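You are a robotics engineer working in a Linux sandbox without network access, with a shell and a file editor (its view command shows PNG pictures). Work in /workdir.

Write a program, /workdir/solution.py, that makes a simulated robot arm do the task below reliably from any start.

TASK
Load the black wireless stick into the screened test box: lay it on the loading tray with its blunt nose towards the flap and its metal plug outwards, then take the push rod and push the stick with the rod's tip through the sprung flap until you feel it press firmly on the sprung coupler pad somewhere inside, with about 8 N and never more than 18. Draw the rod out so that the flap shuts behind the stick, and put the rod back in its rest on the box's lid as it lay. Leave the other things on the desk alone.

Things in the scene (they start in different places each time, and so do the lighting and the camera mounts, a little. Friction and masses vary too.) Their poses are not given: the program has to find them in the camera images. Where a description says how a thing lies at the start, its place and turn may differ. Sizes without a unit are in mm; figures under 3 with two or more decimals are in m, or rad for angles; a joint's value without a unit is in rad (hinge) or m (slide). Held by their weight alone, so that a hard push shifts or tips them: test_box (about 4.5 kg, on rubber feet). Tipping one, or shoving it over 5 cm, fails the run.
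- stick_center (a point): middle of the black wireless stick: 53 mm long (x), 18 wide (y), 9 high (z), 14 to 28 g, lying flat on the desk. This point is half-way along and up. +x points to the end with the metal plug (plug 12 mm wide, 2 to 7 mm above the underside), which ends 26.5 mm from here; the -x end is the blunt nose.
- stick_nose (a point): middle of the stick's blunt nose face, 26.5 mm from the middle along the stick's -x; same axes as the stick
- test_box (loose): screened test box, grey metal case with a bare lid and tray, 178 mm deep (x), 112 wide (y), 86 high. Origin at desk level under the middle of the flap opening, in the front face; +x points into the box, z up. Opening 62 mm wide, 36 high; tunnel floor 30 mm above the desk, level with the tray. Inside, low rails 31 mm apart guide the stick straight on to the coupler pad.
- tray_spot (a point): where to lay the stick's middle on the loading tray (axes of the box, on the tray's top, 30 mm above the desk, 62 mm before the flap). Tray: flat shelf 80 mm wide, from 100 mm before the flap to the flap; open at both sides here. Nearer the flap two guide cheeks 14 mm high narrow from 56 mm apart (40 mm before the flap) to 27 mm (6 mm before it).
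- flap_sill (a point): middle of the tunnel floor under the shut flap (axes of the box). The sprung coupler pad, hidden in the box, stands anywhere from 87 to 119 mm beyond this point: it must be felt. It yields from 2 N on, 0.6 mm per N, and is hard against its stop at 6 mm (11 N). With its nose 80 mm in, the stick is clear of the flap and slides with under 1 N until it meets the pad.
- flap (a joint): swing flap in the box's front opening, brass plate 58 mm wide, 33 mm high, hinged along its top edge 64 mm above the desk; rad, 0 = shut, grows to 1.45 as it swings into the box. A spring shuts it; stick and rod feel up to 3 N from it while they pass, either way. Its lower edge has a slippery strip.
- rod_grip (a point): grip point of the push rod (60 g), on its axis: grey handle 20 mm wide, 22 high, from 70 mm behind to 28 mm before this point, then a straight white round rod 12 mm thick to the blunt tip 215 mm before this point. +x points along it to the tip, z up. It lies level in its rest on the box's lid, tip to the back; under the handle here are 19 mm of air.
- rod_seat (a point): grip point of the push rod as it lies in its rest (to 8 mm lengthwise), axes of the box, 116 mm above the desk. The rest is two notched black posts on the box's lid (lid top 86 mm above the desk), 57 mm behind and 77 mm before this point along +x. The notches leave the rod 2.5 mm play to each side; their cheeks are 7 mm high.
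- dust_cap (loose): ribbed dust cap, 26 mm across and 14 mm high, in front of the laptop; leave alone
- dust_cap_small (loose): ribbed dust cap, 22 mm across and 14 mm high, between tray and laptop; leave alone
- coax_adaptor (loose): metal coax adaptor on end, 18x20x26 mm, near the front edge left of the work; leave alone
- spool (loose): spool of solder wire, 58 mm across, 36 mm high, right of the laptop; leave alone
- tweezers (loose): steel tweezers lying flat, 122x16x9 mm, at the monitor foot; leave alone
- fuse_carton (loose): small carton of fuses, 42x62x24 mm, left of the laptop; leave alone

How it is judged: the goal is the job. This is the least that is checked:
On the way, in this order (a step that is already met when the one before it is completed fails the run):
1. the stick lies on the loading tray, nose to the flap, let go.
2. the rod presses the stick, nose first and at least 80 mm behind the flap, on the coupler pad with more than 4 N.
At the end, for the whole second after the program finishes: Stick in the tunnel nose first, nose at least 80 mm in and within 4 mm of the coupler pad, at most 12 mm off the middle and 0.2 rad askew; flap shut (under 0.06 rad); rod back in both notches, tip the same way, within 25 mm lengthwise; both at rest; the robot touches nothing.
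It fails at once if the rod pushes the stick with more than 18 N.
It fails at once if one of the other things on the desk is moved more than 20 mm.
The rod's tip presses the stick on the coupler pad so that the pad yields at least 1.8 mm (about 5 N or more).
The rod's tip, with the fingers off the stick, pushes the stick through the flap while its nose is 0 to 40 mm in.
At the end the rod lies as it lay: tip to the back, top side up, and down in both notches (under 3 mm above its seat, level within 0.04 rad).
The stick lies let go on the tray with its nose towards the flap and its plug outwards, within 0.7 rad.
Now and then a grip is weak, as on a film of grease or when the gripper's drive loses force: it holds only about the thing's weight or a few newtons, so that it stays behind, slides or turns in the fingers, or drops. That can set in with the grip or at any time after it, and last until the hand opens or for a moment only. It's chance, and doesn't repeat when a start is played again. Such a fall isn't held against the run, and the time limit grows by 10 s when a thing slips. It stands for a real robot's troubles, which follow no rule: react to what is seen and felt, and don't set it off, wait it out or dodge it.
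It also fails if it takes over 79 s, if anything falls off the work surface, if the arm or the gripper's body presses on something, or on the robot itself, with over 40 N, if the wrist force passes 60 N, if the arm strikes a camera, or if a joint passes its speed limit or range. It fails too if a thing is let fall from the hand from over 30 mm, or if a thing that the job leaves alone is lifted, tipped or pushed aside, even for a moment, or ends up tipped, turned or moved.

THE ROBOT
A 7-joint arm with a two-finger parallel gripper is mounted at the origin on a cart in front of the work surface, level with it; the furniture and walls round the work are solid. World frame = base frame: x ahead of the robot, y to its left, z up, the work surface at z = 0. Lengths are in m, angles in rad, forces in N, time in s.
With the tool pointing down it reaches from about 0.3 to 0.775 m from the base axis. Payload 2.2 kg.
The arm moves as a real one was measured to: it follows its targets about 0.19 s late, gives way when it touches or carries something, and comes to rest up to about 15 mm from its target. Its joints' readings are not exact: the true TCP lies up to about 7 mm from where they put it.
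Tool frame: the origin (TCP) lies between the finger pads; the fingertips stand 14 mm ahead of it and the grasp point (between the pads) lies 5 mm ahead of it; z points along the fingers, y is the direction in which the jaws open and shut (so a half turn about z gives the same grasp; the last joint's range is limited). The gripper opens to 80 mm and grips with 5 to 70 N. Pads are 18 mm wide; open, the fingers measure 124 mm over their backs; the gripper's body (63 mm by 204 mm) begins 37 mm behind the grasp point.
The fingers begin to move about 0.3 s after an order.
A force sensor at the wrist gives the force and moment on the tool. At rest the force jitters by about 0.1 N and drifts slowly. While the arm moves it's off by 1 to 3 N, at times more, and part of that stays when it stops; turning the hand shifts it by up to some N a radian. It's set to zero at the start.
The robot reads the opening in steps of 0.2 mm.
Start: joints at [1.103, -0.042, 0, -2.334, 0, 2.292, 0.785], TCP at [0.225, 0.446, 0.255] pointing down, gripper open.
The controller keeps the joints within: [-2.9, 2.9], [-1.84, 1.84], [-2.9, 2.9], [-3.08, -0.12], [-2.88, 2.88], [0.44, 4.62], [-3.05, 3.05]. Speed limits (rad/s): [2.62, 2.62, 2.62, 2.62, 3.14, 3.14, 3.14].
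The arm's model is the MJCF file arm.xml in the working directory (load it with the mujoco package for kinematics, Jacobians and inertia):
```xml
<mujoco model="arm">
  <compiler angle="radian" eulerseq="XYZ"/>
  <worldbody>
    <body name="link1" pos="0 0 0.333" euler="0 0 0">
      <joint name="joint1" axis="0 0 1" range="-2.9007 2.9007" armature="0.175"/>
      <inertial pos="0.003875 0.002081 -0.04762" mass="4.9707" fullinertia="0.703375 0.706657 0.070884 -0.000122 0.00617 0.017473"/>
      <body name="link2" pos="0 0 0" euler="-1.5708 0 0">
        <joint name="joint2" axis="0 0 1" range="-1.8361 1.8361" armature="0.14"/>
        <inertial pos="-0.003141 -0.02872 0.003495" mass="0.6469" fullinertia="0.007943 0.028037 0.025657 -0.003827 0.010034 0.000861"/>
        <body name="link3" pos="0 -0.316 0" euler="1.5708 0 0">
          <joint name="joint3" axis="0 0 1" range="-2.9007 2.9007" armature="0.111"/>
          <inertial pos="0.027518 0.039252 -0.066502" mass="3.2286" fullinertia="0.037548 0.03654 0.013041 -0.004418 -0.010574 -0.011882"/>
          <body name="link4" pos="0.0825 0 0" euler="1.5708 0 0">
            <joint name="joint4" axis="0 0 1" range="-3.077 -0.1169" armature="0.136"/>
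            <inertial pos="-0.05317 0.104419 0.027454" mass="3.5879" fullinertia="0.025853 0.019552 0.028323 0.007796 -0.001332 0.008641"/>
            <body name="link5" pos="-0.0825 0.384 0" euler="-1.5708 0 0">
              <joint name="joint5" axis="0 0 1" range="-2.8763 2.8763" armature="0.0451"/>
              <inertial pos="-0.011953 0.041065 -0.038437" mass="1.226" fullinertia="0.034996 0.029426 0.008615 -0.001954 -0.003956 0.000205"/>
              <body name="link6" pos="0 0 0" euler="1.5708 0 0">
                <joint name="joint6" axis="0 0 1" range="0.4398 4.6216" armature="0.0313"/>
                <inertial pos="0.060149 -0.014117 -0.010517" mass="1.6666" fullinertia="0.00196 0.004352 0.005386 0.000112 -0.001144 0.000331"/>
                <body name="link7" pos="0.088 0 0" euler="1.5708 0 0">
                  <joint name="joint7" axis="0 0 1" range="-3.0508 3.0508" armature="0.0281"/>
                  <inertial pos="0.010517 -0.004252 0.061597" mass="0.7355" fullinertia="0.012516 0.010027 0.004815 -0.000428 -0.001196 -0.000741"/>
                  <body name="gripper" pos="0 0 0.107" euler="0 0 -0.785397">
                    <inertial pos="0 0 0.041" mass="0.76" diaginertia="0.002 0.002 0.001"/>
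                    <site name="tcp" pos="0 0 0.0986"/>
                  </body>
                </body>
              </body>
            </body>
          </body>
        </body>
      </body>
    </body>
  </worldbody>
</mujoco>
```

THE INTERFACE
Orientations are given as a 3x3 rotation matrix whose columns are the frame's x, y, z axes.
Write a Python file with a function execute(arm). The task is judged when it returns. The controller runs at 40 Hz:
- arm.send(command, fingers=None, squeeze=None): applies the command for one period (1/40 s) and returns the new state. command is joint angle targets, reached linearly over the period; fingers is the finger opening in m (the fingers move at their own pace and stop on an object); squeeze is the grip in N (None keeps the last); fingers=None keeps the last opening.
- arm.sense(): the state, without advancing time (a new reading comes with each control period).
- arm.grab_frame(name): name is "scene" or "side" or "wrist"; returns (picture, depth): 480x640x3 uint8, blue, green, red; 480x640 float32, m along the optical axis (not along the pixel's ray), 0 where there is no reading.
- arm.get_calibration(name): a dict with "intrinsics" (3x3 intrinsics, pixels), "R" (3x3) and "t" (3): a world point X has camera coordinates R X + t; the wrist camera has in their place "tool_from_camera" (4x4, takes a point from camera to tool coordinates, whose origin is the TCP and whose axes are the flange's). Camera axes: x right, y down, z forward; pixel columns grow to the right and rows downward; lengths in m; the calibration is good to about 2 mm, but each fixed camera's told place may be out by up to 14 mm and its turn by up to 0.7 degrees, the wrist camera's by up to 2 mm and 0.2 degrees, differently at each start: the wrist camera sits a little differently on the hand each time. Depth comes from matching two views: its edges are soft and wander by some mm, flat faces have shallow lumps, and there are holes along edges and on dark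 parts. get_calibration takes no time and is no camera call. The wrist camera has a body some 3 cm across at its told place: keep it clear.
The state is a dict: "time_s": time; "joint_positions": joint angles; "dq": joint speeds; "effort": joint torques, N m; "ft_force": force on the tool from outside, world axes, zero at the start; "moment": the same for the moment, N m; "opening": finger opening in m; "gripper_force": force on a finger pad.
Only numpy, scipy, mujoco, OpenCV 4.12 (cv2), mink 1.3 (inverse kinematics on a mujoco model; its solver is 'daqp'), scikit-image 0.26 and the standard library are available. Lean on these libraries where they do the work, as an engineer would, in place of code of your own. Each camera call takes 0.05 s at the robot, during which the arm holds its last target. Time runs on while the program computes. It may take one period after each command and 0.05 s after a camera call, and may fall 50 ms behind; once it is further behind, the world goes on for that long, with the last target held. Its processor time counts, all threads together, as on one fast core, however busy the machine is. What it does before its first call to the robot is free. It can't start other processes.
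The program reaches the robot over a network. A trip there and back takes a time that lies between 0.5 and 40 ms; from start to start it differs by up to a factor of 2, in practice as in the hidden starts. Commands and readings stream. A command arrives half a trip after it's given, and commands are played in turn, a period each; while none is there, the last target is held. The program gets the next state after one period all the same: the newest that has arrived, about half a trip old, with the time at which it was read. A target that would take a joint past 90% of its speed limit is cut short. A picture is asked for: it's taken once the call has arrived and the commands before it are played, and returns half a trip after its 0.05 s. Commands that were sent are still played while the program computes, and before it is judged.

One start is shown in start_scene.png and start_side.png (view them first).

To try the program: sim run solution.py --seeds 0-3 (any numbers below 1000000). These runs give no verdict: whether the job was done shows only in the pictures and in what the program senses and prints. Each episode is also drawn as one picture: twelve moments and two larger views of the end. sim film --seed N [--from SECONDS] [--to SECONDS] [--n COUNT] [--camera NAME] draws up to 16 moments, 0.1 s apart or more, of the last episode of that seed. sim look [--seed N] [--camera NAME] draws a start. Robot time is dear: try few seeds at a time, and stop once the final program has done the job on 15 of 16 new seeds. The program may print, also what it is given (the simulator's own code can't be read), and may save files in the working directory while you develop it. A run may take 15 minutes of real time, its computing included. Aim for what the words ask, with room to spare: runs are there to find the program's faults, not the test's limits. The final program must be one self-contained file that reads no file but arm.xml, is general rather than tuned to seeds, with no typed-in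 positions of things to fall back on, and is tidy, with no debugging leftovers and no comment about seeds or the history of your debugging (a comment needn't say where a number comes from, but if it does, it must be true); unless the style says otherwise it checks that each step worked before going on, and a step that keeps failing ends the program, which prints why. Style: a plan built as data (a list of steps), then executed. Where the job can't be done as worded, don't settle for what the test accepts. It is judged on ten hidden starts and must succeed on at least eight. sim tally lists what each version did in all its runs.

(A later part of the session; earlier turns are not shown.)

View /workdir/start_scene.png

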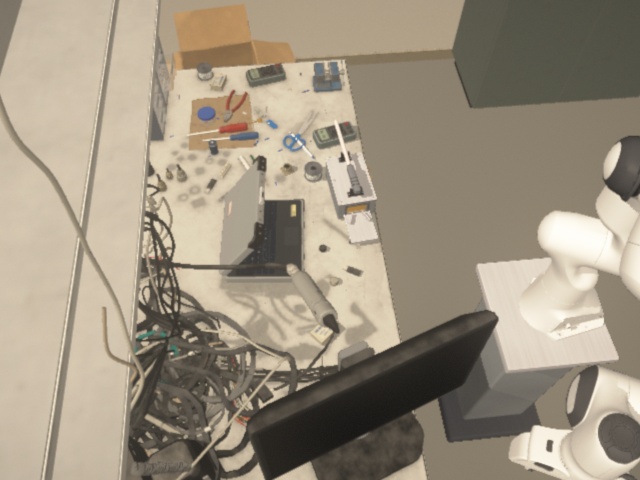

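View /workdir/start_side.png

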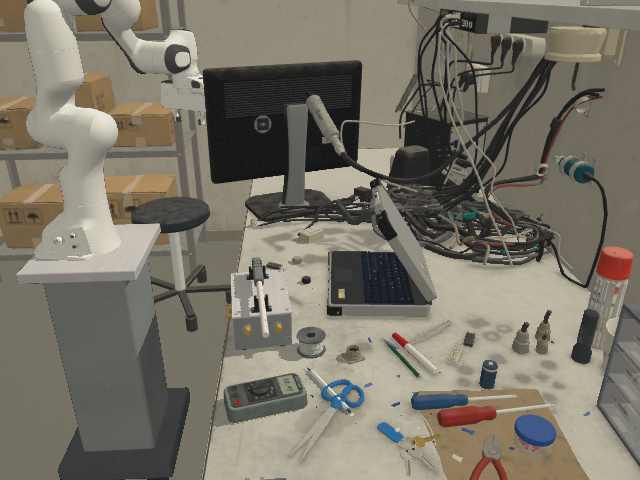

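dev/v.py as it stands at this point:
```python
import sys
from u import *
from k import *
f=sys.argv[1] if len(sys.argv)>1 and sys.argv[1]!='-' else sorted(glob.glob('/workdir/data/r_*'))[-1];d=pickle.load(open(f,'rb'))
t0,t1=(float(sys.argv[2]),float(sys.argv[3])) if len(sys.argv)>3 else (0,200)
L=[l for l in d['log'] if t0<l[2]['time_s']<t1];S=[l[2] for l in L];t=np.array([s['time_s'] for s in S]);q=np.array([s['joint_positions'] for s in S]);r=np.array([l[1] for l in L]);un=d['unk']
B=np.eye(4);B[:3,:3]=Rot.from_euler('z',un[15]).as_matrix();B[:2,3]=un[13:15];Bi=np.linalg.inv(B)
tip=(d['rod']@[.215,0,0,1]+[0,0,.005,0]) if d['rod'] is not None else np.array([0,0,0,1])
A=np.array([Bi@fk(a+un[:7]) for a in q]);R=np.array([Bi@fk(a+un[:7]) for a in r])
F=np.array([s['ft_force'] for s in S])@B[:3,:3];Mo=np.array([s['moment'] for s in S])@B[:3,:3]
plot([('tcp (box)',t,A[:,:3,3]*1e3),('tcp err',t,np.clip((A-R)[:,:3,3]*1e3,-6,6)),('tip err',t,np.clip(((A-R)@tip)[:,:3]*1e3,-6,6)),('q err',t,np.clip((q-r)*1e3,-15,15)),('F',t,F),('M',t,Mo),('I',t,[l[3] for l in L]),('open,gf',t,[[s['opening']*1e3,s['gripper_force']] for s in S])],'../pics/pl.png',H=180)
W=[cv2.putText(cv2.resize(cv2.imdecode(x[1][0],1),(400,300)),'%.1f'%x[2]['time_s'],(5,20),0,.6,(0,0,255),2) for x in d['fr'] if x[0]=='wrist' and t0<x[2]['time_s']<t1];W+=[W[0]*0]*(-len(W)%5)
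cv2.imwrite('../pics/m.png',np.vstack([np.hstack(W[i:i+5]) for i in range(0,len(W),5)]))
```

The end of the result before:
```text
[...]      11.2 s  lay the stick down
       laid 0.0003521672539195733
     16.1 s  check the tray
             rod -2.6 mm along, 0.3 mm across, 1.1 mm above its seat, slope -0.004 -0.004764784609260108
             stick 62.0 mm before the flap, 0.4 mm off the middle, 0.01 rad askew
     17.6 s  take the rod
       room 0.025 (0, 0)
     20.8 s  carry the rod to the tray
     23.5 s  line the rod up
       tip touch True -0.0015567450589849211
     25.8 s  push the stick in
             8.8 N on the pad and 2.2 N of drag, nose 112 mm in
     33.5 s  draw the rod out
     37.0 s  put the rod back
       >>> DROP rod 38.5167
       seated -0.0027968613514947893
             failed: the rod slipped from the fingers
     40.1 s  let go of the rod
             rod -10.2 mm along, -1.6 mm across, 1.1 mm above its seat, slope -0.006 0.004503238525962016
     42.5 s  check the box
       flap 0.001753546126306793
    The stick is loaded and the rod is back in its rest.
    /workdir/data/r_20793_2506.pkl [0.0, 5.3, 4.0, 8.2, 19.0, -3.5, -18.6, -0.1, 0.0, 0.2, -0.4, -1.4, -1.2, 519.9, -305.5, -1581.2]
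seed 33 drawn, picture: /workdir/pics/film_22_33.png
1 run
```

```bash
cd /workdir/dev; python v.py ../data/r_20854_2498.pkl 19 39; cd ..; sed -n '/^class StickGrasp/,$p' solution.py
```

View /workdir/pics/pl.png

```text
class StickGrasp(namedtuple("StickGrasp", "turn along lean elbow")):
    """A way to take the stick: the hand's turn and place along it, its lean, and joint 3."""

    @property
    def lengthwise(self):
        return abs(np.sin(self.turn)) > 0.5

    @property
    def width(self):
        return STICK_LENGTH if self.lengthwise else STICK_WIDTH

    @property
    def hand(self):
        """The hand's frame in the stick's, with the fingertips just off the ground."""
        z = 0.0012 + FINGERTIP_AHEAD * np.cos(self.lean) + PAD_EDGE_X * abs(np.sin(self.lean))
        return frame(self.along, 0, z, self.turn, self.lean, np.pi)

    @property
    def awkwardness(self):
        return 0.05 * abs(self.turn) + 20 * abs(self.along + 0.004) + abs(self.lean) + 0.3 * abs(self.elbow)

    def finger_room(self, stick, neighbours):
        """Room between the open fingers and the points of neighbouring things."""
        x, y, z = apply(inv(stick @ self.hand), neighbours).T
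        up = np.clip(FINGERTIP_AHEAD - z, 0, FINGER_LENGTH)
        back = (self.width + JAW_PLAY) / 2 + FINGERTIP_THICKNESS + FINGER_TAPER * up
        gaps = np.sort(np.maximum(np.abs(x) - PAD_EDGE_X - 0.002, np.abs(y) - back))
        return gaps[3] if len(gaps) > 3 else np.inf


STICK_GRASPS = sorted(
    [StickGrasp(*values) for values in itertools.chain(
        itertools.product((0, np.pi), (-0.004, -0.011, 0.005), (0, -0.2, 0.2, -0.4, 0.4), (0, 0.5, -0.5, 0.9)),
        itertools.product((np.pi / 2, -np.pi / 2), (0,), (0, -0.15, 0.15), (0, 0.5, -0.5, 0.9)))],
    key=lambda grasp: grasp.awkwardness)


class Stroke:
    """Slides the held rod along the box's axis, its tip just over the floor."""

    def __init__(self, job):
        self.job, self.robot, self.held = job, job.robot, job.rod_to_steer()
        self.axis = job.box[:3, 0]
        rod = inv(job.box) @ frame(*self.robot.pose[:6]) @ self.held
        self.x, self.y, _ = apply(rod, [ROD_TIP, 0, 0])
        if np.abs(self.robot.pose - self.pose()).max() > 0.02:
            self.robot.move(self.pose())
        self.residue = self.robot.pose - self.pose()
        self.load = self.load_share()

    def pose(self):
        tip = self.job.tip_at(self.x, self.job.floor + TIP_GAP, self.y)
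        return self.job.holding_rod(tip, self.held)

    def load_share(self):
        """The part of the push that is fed forward, which stiffens the arm along the stroke."""
        return 0.7 * np.clip(self.push(), -8, 12)

    def push(self, samples=3):
        """The force with which the hand pushes inwards."""
        return (self.job.unloaded - self.robot.wrench(samples))[:3] @ self.axis

    def advance(self, speed):
        """Go on for one period; returns how far in the tip is."""
        job = self.job
        self.x += speed * DT
        self.y -= np.clip(self.y, -0.002 * DT, 0.002 * DT)
        self.residue *= 0.85
        self.load += 0.3 * (self.load_share() - self.load)
        self.robot.follow(self.pose() + self.residue,
                          load=(apply(job.box, job.tip_now()), self.load * self.axis))
        job.check_rod_held()
        tip = job.tip_now()
        if speed > 0 and tip[0] > job.plug[0]:
            job.plug = tip[:2]
        return tip[0]


class Job:
    """What is known about the scene, and the steps that work on it."""

    def __init__(self, arm):
        self.arm = arm
        calibration = arm.get_calibration("wrist")
        self.intrinsics = calibration["intrinsics"]
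        mount = frame(z=-GRASP_AHEAD) @ calibration["tool_from_camera"]
        self.kin = Kinematics(mount[:3, 3])
        self.robot = Robot(arm, self.kin)
        self.survey = Survey(self.kin, mount)
        self.furniture = self.clutter = None    # trees of obstacle points, tall and low
        self.stick = self.stick_in_hand = None  # frames, in the world and in the hand
        self.neighbours = None                  # points of the things near the stick
        self.plug = None                        # (x, y) of the plug's end, in the box's axes
        self.rod = self.seat = None             # where the rod lies and first lay, box's axes
        self.rod_in_hand = self.rod_as_gripped = self.handle_error = None
        self.elbow = 0.0                        # joint 3 while the rod is held
        self.floor = 0.0                        # felt height of the tray, less the expected
        self.unloaded = np.zeros(6)             # the wrist sensor's reading with nothing touched
        self.pressed = self.rod_slips = self.rod_on_side = False

    @property
    def box(self):
        return self.survey.box

    # ---- looking

    def fixed_view(self, name):
        calibration = self.arm.get_calibration(name)
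        camera = np.eye(4)
        camera[:3, :3], camera[:3, 3] = calibration["R"], calibration["t"]
        return View(*self.arm.grab_frame(name), calibration["intrinsics"], inv(camera))

    def hand_view(self):
        """A wrist picture in the hand's own frame."""
        return View(*self.arm.grab_frame("wrist"), self.intrinsics, self.survey.mount.copy())

    def look(self, box_tolerance=None):
        """A wrist picture in the world, taken at rest and added to the survey."""
        self.robot.settle(tolerance=0.01)
        view = self.hand_view()
        self.robot.wait(DT)
        view.camera = self.robot.hand @ view.camera
        self.survey.add(self.robot.q.copy(), view, box_tolerance)
        return view

    @staticmethod
    def things_in(view):
        points = view.solid_points(0.025, 2)
        return thinned(points[(points[:, 2] > 0.006) & (points[:, 2] < 0.2)], 0.004)

    def note_clutter(self, view):
        known = [] if self.clutter is None else [self.clutter.data]
        self.clutter = cKDTree(np.vstack([self.things_in(view), *known]))

    def see_stick(self, view, place, span, known=()):
        """Look for the stick near a place, and note it and its neighbours if it is there."""
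        stick = find_stick(view, place, span)
        if stick is None:
            return False
        points = np.vstack([view.points(view.beyond_hand(), stride=2), *known])
        x, y, z = apply(inv(stick), points).T
        x, y = np.abs(x), np.abs(y)
        itself = (x < STICK_LENGTH / 2 + 0.005) & (y < STICK_WIDTH / 2 + 0.005)
        self.stick = stick
        self.neighbours = points[(x < 0.08) & (y < 0.08) & (z > 0.004) & (z < 0.05) & ~itself]
        return True

    # ---- choosing poses

    def clearance(self, q):
        """Room round the arm, less an allowance for the fixed cameras' errors."""
        centres, radii = self.kin.spheres(q)
        return min((tree.query(centres, distance_upper_bound=0.15)[0] - radii).min() - allowance
                   for tree, allowance in ((self.furniture, 0.025), (self.clutter, 0.0))
                   if tree is not None)

    def roomiest(self, options, poses_of):
        """The first option whose poses leave ample room, else the roomiest, else None."""
        best, best_room = None, -0.015
        for option in options:
            room = np.inf
            for pose in poses_of(option):
                q = self.kin.solve(pose)
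                room = min(room, self.clearance(q) if self.kin.reaches(pose, q) else -np.inf)
                if room <= best_room + 0.002:
                    break
            else:
                best, best_room = option, room
                if room > 0.012:
                    break
        print("   room", round(best_room, 3), best)
        return best

    def over_box(self, x=0.01, z=0.22):
        """A pose from which the camera sees tray, flap and rod."""
        return hand_pose(self.box @ frame(x, 0, z, np.pi, 0, np.pi))

    @staticmethod
    def over_desk(yaw=np.pi / 2):
        """A pose from which the camera sees the desk before the tray."""
        return np.r_[LOOKOUT, 0.30, yaw, -0.1, np.pi, 0]

    @staticmethod
    def in_lookout(pose, z):
        return np.r_[LOOKOUT, z, pose[3:]]

    def way_up(self):
        """Poses that take the empty hand from where it is into free air."""
        pose = self.robot.pose
        if pose[2] > 0.2:
            return []
        if apply(inv(self.box), pose[:3])[0] > -TRAY_LENGTH:
            return [raised(pose, max(0.16 - pose[2], 0.05))]
        return [raised(pose, 0.04), self.in_lookout(pose, 0.2)]

    def tray_spot(self):
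        return self.box @ frame(TRAY_SPOT_X, 0, TRAY_Z, np.pi)

    def holding_rod(self, rod, rod_in_hand=None):
        """The hand's pose that puts the rod at a frame in the box's axes."""
        held = self.rod_in_hand if rod_in_hand is None else rod_in_hand
        return hand_pose(self.box @ rod @ inv(held), self.elbow)

    @staticmethod
    def tip_at(x, gap, y=0.0):
        """The tilted rod's frame with its tip `gap` above the tray."""
        return frame(x, y, TRAY_Z + ROD_RADIUS + gap, pitch=ROD_TILT) @ frame(-ROD_TIP)

    def rod_now(self, rod_in_hand=None):
        held = self.rod_in_hand if rod_in_hand is None else rod_in_hand
        return inv(self.box) @ self.robot.hand @ held

    def tip_now(self, rod_in_hand=None):
        return apply(self.rod_now(rod_in_hand), [ROD_TIP, 0, 0])

    def tip_at_flap(self):
        """Whether the tip is between the guide cheeks or in the tunnel."""
        x, y, z = self.tip_now()
        return -0.04 < x < PAD_FARTHEST and abs(y) < 0.03 and z < LID_Z - 0.015

    def rod_slip(self, since):
        """How far the rod has shifted and turned in the fingers from an earlier frame."""
        slip = inv(since) @ self.rod_in_hand
        return np.linalg.norm(slip[:3, 3]), abs(slope(slip))

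    def rod_swung(self):
        return self.rod_slip(self.rod_as_gripped)[1] > 0.15

    def rod_to_steer(self):
        """The rod's frame in the hand, but for a large swing, which the hand does not chase."""
        return self.rod_as_gripped if self.rod_swung() else self.rod_in_hand

    # ---- steps: getting there

    def map_desk(self):
        self.survey.centre_on_fingers(self.hand_view())
        scene, side = self.fixed_view("scene"), self.fixed_view("side")
        points = np.vstack([view.solid_points(0.015, 2) for view in (scene, side)])
        in_reach = (points[:, 0] > 0.2) & (np.hypot(points[:, 0], points[:, 1]) < 0.95)
        points = thinned(points[in_reach & (points[:, 2] > 0.16)], 0.01)
        centres, radii = self.kin.spheres(self.robot.q)
        from_arm = np.linalg.norm(points[:, None] - centres, axis=2) - radii
        points = points[from_arm.min(axis=1) > 0.07]
        neighbours = cKDTree(points).query_ball_point(points, 0.02, return_length=True)
        self.furniture = cKDTree(points[neighbours >= 5])
        scene.level(0.04)
        box = spot_box(scene)
        self.survey.unknowns[13:] = *box[:2, 3], heading(box)

    def fly_to_box(self):
        """Swing over whatever stands between the start and the box."""
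        start, goal = self.robot.pose, self.over_box()
        azimuths = np.arctan2(start[1], start[0]), np.arctan2(goal[1], goal[0])
        room = min(0.06, self.clearance(self.robot.q) - 0.005)
        for z in np.arange(0.35, 0.7, 0.03):
            path = [self.kin.solve(np.r_[0.33 * np.cos(a), 0.33 * np.sin(a), z, yaw, goal[4:]])
                    for a, yaw in zip(azimuths, (start[3], azimuths[1] + 1.0))]
            path.append(self.kin.solve(goal))
            if all(self.clearance(q) > room for q in blend([self.robot.q, *path], [0.4] * 3)):
                self.robot.move_joints(*path)
                return
        raise StepFailed("there is no free way to the box")

    def measure_box(self):
        view = self.look(box_tolerance=0.04)
        self.note_clutter(view)
        self.find_rod_in_rest(view)
        self.seat = self.rod

    # ---- steps: the stick

    def search_stick(self):
        self.plug = None
        for yaw in (np.pi / 2, 0.0):
            self.robot.fingers = FULLY_OPEN
            self.robot.move(*self.way_up(), self.over_desk(yaw))
            view = self.look(box_tolerance=0.012 if yaw else None)
            self.note_clutter(view)
            for place, span in ((frame(*LOOKOUT), 0.22), (self.tray_spot(), 0.05)):
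                if self.see_stick(view, place, span):
                    return
        raise StepFailed("the stick is not to be seen")

    def stick_poses(self, grasp):
        """Where the hand takes the stick, hovers over it, turns, and lays it down."""
        take = hand_pose(self.stick @ grasp.hand, grasp.elbow)
        lay = [] if grasp.lengthwise else [hand_pose(self.tray_spot() @ grasp.hand)]
        return take, raised(take, 0.06), self.in_lookout(take, 0.17), *lay

    def choose_stick_grasp(self):
        """Across the stick if the fingers fit, else lengthwise, else the least cramped way."""
        rooms = {grasp[:3]: grasp.finger_room(self.stick, self.neighbours)
                 for grasp in STICK_GRASPS if grasp.elbow == 0}
        across = [grasp for grasp in STICK_GRASPS if not grasp.lengthwise]
        most = max(rooms[grasp[:3]] for grasp in across)
        for grasps, needed in ((across, 0.003), ([g for g in STICK_GRASPS if g.lengthwise], 0.003),
                               (across, most - 0.003), (across, -np.inf)):
            grasp = self.roomiest([g for g in grasps if rooms[g[:3]] > needed], self.stick_poses)
            if grasp is not None:
                print("   finger room", rooms[grasp[:3]])
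                return grasp, rooms[grasp[:3]]
        raise StepFailed("there is no room to take the stick", resume=STOP)

    def pick_stick(self):
        robot = self.robot
        grasp, room = self.choose_stick_grasp()
        _, hover, turning, *_ = self.stick_poses(grasp)
        jaws = robot.fingers = grasp.width + JAW_PLAY
        if np.all(np.abs(hover - robot.pose) < (0.05, 0.05, 0.1, 0.3, 0.1, 0.1, 0.1)):
            robot.move(hover)
        else:
            robot.move(*self.way_up(), turning, hover)
        expected = self.stick
        require(self.see_stick(self.look(), expected, 0.03, known=[self.neighbours]),
                "the stick is not where it was seen")
        print("   finger room", grasp.finger_room(self.stick, self.neighbours))
        require(abs(wrap(heading(self.stick) - heading(expected))) < 0.3
                and grasp.finger_room(self.stick, self.neighbours) > min(0.001, room - 0.004),
                "from close by, the stick needs another grasp", resume="pick up the stick")

        take = self.stick_poses(grasp)[0]
        take[3] = hover[3] + wrap(take[3] - hover[3])
        robot.move(raised(take, 0.04), raised(take, 0.014), acceleration=0.6)
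        if robot.lower(0.014, speed=0.025, force=3.0):
            require(robot.hand[2, 3] - take[2] < 0.004, "the fingers came down on something")
            print("   touched", robot.hand[2, 3] - take[2])
            robot.move(raised(robot.pose, 0.001))
        opening = robot.grip(30.0)
        if abs(opening - grasp.width) > 0.003:
            robot.release(jaws)
            robot.move(hover)
< truncated lines 332-417 >
...ed during a stroke."""
        self.see_rod_in_hand()
        if stroke:
            (shift, turn), limits = self.rod_slip(stroke.held), (0.004, 0.025)
        else:
            (shift, turn), limits = self.rod_slip(self.rod_as_gripped), (0.006, 0.08)
        self.rod_slips |= shift > limits[0] or turn > limits[1] or self.robot.grip_is_weak
        require(not self.rod_slips, f"the grip on the rod is weak: it has slipped "
                                    f"{shift * 1e3:.0f} mm and {turn:.2f} rad")

    def choose_rod_grasp(self, places, height=0.0):
        """The rod's frame in a hand that leans so as to have room with the rod at all `places`."""
        def held(lean):
            return inv(frame(ROD_HOLD_X, 0, height, np.pi, lean, np.pi))

        def poses(option):
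            self.elbow = option[1]
            return [self.holding_rod(place, held(option[0])) for place in places]

        options = itertools.product((0, -0.1, -0.2, -0.3, -0.4, 0.2, 0.4), (0, 0.3, 0.6, 0.9))
        options = sorted(options, key=lambda o: abs(o[0]) + 0.4 * o[1])
        option = self.roomiest(options, poses)
        require(option is not None, "there is no room to work with the rod", resume=STOP)
        lean, self.elbow = option
        return held(lean)

    def grip_rod(self, held):
        """Close the fingers on the handle, and note how it then looks in the hand."""
        robot = self.robot
        self.unloaded = robot.wrench(6)
        opening = robot.grip(60.0)
        robot.settle()
        seen = find_handle(self.hand_view(), held)
        require(seen is not None and abs(opening - HANDLE_WIDTH) < 0.003,
                f"the fingers closed to {opening * 1e3:.1f} mm, not on the handle",
                resume="let go of the rod")
        self.rod_slips = False
        self.rod_on_side = opening > HANDLE_WIDTH + 0.0012
        rod = inv(robot.hand) @ self.box @ self.rod
        pitch = np.arctan2(rod[2, 0], -rod[0, 0])
        rod = frame(rod[0, 3], 0, rod[2, 3], np.pi, -pitch, np.pi)
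        self.handle_error = inv(seen) @ rod
        print("   handle err", (self.handle_error[:3, 3] * 1e3).round(2), self.handle_error[2, 0].round(4), opening)
        self.rod_in_hand = self.rod_as_gripped = rod

    def take_rod(self):
        robot = self.robot
        held = self.choose_rod_grasp([self.tip_at(-TRAY_LENGTH, 0.025), self.tip_at(-0.05, 0.08),
                                      self.tip_at(-TRAY_LENGTH, 0), self.rod])
        take = self.holding_rod(self.rod, held)
        robot.fingers = ROD_JAWS
        robot.move(*([raised(take, 0.05)] if robot.pose[2] > take[2] + 0.03 else []), take,
                   acceleration=0.8)
        robot.settle()
        self.grip_rod(held)
        robot.move(raised(take, ROD_LIFT / 2), acceleration=0.4)
        self.check_rod_firm()

    def tip_start(self, gap):
        """The hand's pose with the rod's tip behind the plug, and before the guide cheeks."""
        return self.holding_rod(self.tip_at(min(self.plug[0] - 0.009, -0.045), gap, self.plug[1]))

    def carry_rod_to_tray(self):
        self.robot.move(self.holding_rod(frame(z=ROD_LIFT) @ self.rod),
                        self.holding_rod(frame(-0.03 - ROD_TIP, 0, SEAT_Z + ROD_LIFT)),
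                        self.tip_start(0.025), acceleration=0.8, watch=self.check_rod_held)
        self.look()
        self.check_rod_firm()

    def line_up_rod(self):
        """Bring the tip down behind the plug, and feel for the tray's height."""
        robot = self.robot
        robot.move(self.tip_start(0.003), acceleration=0.2)
        if self.tip_now()[0] < -0.087:      # the rounded tip is not yet well over the tray
            robot.move(self.holding_rod(self.tip_at(-0.085, 0.003, self.plug[1])), speed=0.04)
        felt = robot.lower(0.008, speed=0.008, force=1.5, moment=-0.09 * self.box[:3, 1])
        gap = self.tip_now()[2] - TRAY_Z - ROD_RADIUS
        print("   tip touch", felt, gap)
        require(felt, "the rod's tip did not find the tray")
        self.floor = min(gap + 0.0004, 0.001)

    def push_stick(self):
        stroke = Stroke(self)
        for _ in range(18):
            stroke.advance(0.0)
        self.unloaded = self.robot.wrench(6)

        # Through the flap.
        for tick in itertools.count(1):
            left = FLAP_CLEAR - STICK_LENGTH - stroke.x
            if left < 0:
                break
            stroke.advance(min(0.036, 0.004 * tick, 0.015 + 2 * left))
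            require(stroke.push() < 8, "the stick jams on its way in")
            if tick % 16 == 0:
                self.check_rod_firm(stroke)

        # On to the pad. The flap's drag on the rod is felt too, but does not reach the stick.
        sliding, drag, steady = [], 0.0, 0
        for tick in range(1, 320):
            speed = np.clip(0.003 * (PRESS_FORCE + drag - stroke.push()), -0.01, 0.015)
            nose = stroke.advance(speed) + STICK_LENGTH
            if nose < PAD_NEAREST - 0.002 or stroke.push() < drag + 1:
                sliding.append(stroke.push(1))
                drag = np.clip(np.median(sliding), 0, 3)
            steady = steady + 1 if abs(stroke.push(6) - drag - PRESS_FORCE) < 0.8 else 0
            if steady >= 16:
                break
            require(nose < PAD_FARTHEST + PAD_TRAVEL + 0.006, "the coupler pad was not felt")
            if tick % 24 == 0:
                self.check_rod_firm(stroke)
        force = stroke.push(8) - drag
        require(steady >= 16, "the push did not build up")
        self.see_rod_in_hand()
        nose = stroke.advance(0.0) + STICK_LENGTH
        print(f"         {force:.1f} N on the pad and {drag:.1f} N of drag, nose {nose * 1e3:.0f} mm in")
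        require(nose > PAD_NEAREST, "the stick stopped short of the coupler pad")
        self.pressed = True

    def draw_rod_out(self):
        if not self.tip_at_flap():
            return None
        self.see_rod_in_hand()
        stroke, start = Stroke(self), self.tip_now()[0]
        for tick in itertools.count(1):
            tip = self.tip_now()[0]
            if tip < -0.04:
                break
            require(not self.rod_slips or tip < FLAP_CLAMPS, "the grip is too weak to draw the rod out",
                    resume="set the rod down")
            require(stroke.x > -TRAY_LENGTH, "the rod is held back in the box")
            # Slowly until the pad has come back, so that it does not throw the stick off.
            free = max(start - tip - PAD_TRAVEL, 0)
            stroke.advance(-min(0.06, 0.014 + 4 * free, 0.02 + 3 * (tip + 0.04)))
            if tick % 14 == 0:
                self.see_rod_in_hand()
                self.rod_slips |= self.rod_slip(stroke.held)[0] > 0.006
        if not self.pressed and not self.rod_slips and self.stick_under_flap():
            return "line the rod up"
        return None

    def return_rod(self):
        """Carry the rod over its rest and lower it into the notches."""
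        robot = self.robot
        self.see_rod_in_hand()
        rod = self.rod_now(self.rod_to_steer())
        if np.any(np.abs(rod - self.seat)[:2, 3] > (0.015, 0.002)) or abs(heading(rod)) > 0.02:
            hang = ROD_TIP * np.sin(0.65) if self.rod_swung() else 0.0
            z = SEAT_Z + ROD_LIFT + hang
            rising = frame(max(rod[0, 3], -0.04 - ROD_TIP), rod[1, 3], z, heading(rod))
            robot.move(self.holding_rod(rising, self.rod_to_steer()),
                       self.holding_rod(frame(self.seat[0, 3], 0, z), self.rod_to_steer()),
                       acceleration=0.8, watch=self.check_rod_held)
            self.look()
            self.see_rod_in_hand()
        if self.rod_swung():
            robot.squeeze = 6.0     # lets the rest turn the rod level
        seat = self.holding_rod(self.seat, self.rod_to_steer())
        robot.move(raised(seat, np.clip(robot.pose[2] - seat[2], 0, 0.011)), acceleration=0.4)
        robot.lower(robot.pose[2] - seat[2] + 0.003, speed=0.015, force=2.0)
        print("   seated", robot.hand[2, 3] - seat[2])
        self.see_rod_in_hand()
        height = self.rod_now()[2, 3] - SEAT_Z
        require(height < 0.012, f"the rod came to rest {height * 1e3:.0f} mm above its seat")

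    def reseat_rod(self):
        """Put back a rod that slipped as it was lifted, and open the fingers to take it again."""
        self.return_rod()
        self.robot.release(ROD_JAWS)
        self.rod = frame(self.rod_now()[0, 3], 0, SEAT_Z)

    def lower_hand(self):
        """Make sure that whatever is still between the fingers has no way to fall."""
        self.robot.wait(0.3)
        if self.robot.state["opening"] > ROD_RADIUS:
            self.robot.lower(self.robot.pose[2] - 0.02, speed=0.04, force=3.0)

    def let_go_of_rod(self):
        self.robot.release(ROD_JAWS)
        self.robot.move(*self.way_up(), self.over_box())
        self.find_rod_in_rest(self.look(box_tolerance=0.006))
        return None if self.pressed else "check the tray"

    def check_box(self):
        self.robot.move(self.over_box(-0.07, 0.19))
        view = self.look(box_tolerance=0.006)
        recess = flap_recess(view, self.box)
        print("   flap", recess)
        self.pressed = recess < 0.005 and find_stick(view, self.tray_spot(), 0.04) is None
        require(self.pressed, "the flap has not shut behind the stick")
        require(not self.rod_on_side, "the rod fell and now lies on its side in the rest", resume=STOP)

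    def search_rod(self):
        """Find a fallen rod as a line of points that were not there before."""
        require(self.seat is not None, "the rod is not in its rest", resume=STOP)
        robot = self.robot
        robot.fingers = FULLY_OPEN
        robot.move(*self.way_up(), self.over_box())
        points = [self.things_in(self.look())]
        robot.move(self.over_desk())
        points = thinned(np.vstack([*points, self.things_in(self.look())]), 0.004)
        before = cKDTree(self.clutter.data[self.clutter.data[:, 2] < LID_Z + 0.01])
        local = apply(inv(self.box), points)
        points = points[(np.abs(local[:, 1]) < 0.15) & (np.abs(local[:, 0] + 0.03) < 0.42)]
        rod = spot_rod(points[before.query(points)[0] > 0.007], self.box[:3, 0])
        require(rod is not None, "the rod is not to be seen")
        self.rod = inv(self.box) @ rod

    def set_rod_down(self):
        """Leave the rod lying on the tray, its tip under the flap, to grip it afresh."""
        x, y, _ = self.tip_now()
        self.rod = frame(x - ROD_TIP, y, TRAY_Z + ROD_RADIUS)
        self.robot.move(self.holding_rod(frame(z=0.002) @ self.rod, self.rod_to_steer()),
                        acceleration=0.3)
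        self.robot.release(ROD_JAWS)
        self.robot.move(raised(self.robot.pose, 0.04))

    def pick_stray_rod(self):
        robot = self.robot
        held = self.choose_rod_grasp([self.rod, frame(z=0.05) @ self.rod, self.seat,
                                      self.tip_at(-0.045, 0.01)], height=0.003)
        hover = raised(self.holding_rod(self.rod, held), 0.05)
        robot.fingers = ROD_JAWS
        if robot.pose[2] < 0.2:
            robot.move(hover)
        elif self.rod[0, 3] > -TRAY_LENGTH:
            robot.move(raised(hover, max(0.2 - hover[2], 0)), hover)
        else:
            robot.move(self.in_lookout(hover, 0.17), hover)
        rod = find_lying_rod(self.look(), self.box @ self.rod)
        require(rod is not None, "the rod is not where it was seen")
        self.rod = inv(self.box) @ rod
        print("   stray", self.rod[:3, 3].round(4), heading(self.rod), slope(self.rod))
        take = self.holding_rod(self.rod, held)
        robot.fingers = 0.034
        robot.move(raised(take, 0.04), raised(take, 0.022), acceleration=0.6)
        robot.lower(0.022, speed=0.03, force=3.0)
        require(robot.hand[2, 3] - take[2] < 0.006, "the fingers came down on something")
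        self.grip_rod(held)
        if not self.tip_at_flap():
            robot.move(raised(robot.pose, 0.025), acceleration=0.6, watch=self.check_rod_held)


# `then`: the next step, unless the action returns another. `resume`: where to go on after a
# failure, unless the failure names another step. `tries`: failures after which to give up.
Step = namedtuple("Step", "name action then resume tries")

PLAN = [
    Step("map the desk", Job.map_desk, "fly to the box", "map the desk", 3),
    Step("fly to the box", Job.fly_to_box, "measure the box", STOP, 1),
    Step("measure the box", Job.measure_box, "find the stick", "measure the box", 3),
    Step("find the stick", Job.search_stick, "pick up the stick", "find the stick", 2),
    Step("pick up the stick", Job.pick_stick, "lay the stick down", "find the stick", 5),
    Step("lay the stick down", Job.lay_stick, "check the tray", "find the stick", 3),
    Step("check the tray", Job.check_stick_on_tray, "take the rod", "find the stick", 3),
    Step("take the rod", Job.take_rod, "carry the rod to the tray", "reseat the rod", 4),
    Step("carry the rod to the tray", Job.carry_rod_to_tray, "line the rod up", "put the rod back", 3),
    Step("line the rod up", Job.line_up_rod, "push the stick in", "draw the rod out", 3),
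    Step("push the stick in", Job.push_stick, "draw the rod out", "draw the rod out", 3),
    Step("draw the rod out", Job.draw_rod_out, "put the rod back", "draw the rod out", 4),
    Step("put the rod back", Job.return_rod, "let go of the rod", "put the rod back", 3),
    Step("let go of the rod", Job.let_go_of_rod, "check the box", "let go of the rod", 4),
    Step("check the box", Job.check_box, DONE, "check the tray", 2),
    # Only if the stick lies too close to something:
    Step("move the stick into the open", Job.free_stick, "pick up the stick", "find the stick", 3),
    # Only after the rod has slipped or fallen:
    Step("reseat the rod", Job.reseat_rod, "take the rod", "put the rod back", 3),
    Step("lower the hand", Job.lower_hand, "let go of the rod", STOP, 1),
    Step("set the rod down", Job.set_rod_down, "pick up the stray rod", STOP, 1),
    Step("find the stray rod", Job.search_rod, "pick up the stray rod", "find the stray rod", 2),
    Step("pick up the stray rod", Job.pick_stray_rod, "draw the rod out", "find the stray rod", 3),
]


def execute(arm):
    job = Job(arm)
    steps = {step.name: step for step in PLAN}
    failures = dict.fromkeys(steps, 0)
    name = PLAN[0].name
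    while name != DONE:
        step = steps[name]
        print(f"{job.robot.state['time_s']:5.1f} s  {name}")
        try:
            job.robot.brake()
            name = step.action(job) or step.then
        except StepFailed as failure:
            failures[name] += 1
            resume = failure.resume or step.resume
            if resume == STOP or failures[name] >= step.tries:
                print(f"Giving up at '{name}': {failure}.")
                return
            print(f"         failed: {failure}")
            name = resume
    print("The stick is loaded and the rod is back in its rest.")
```

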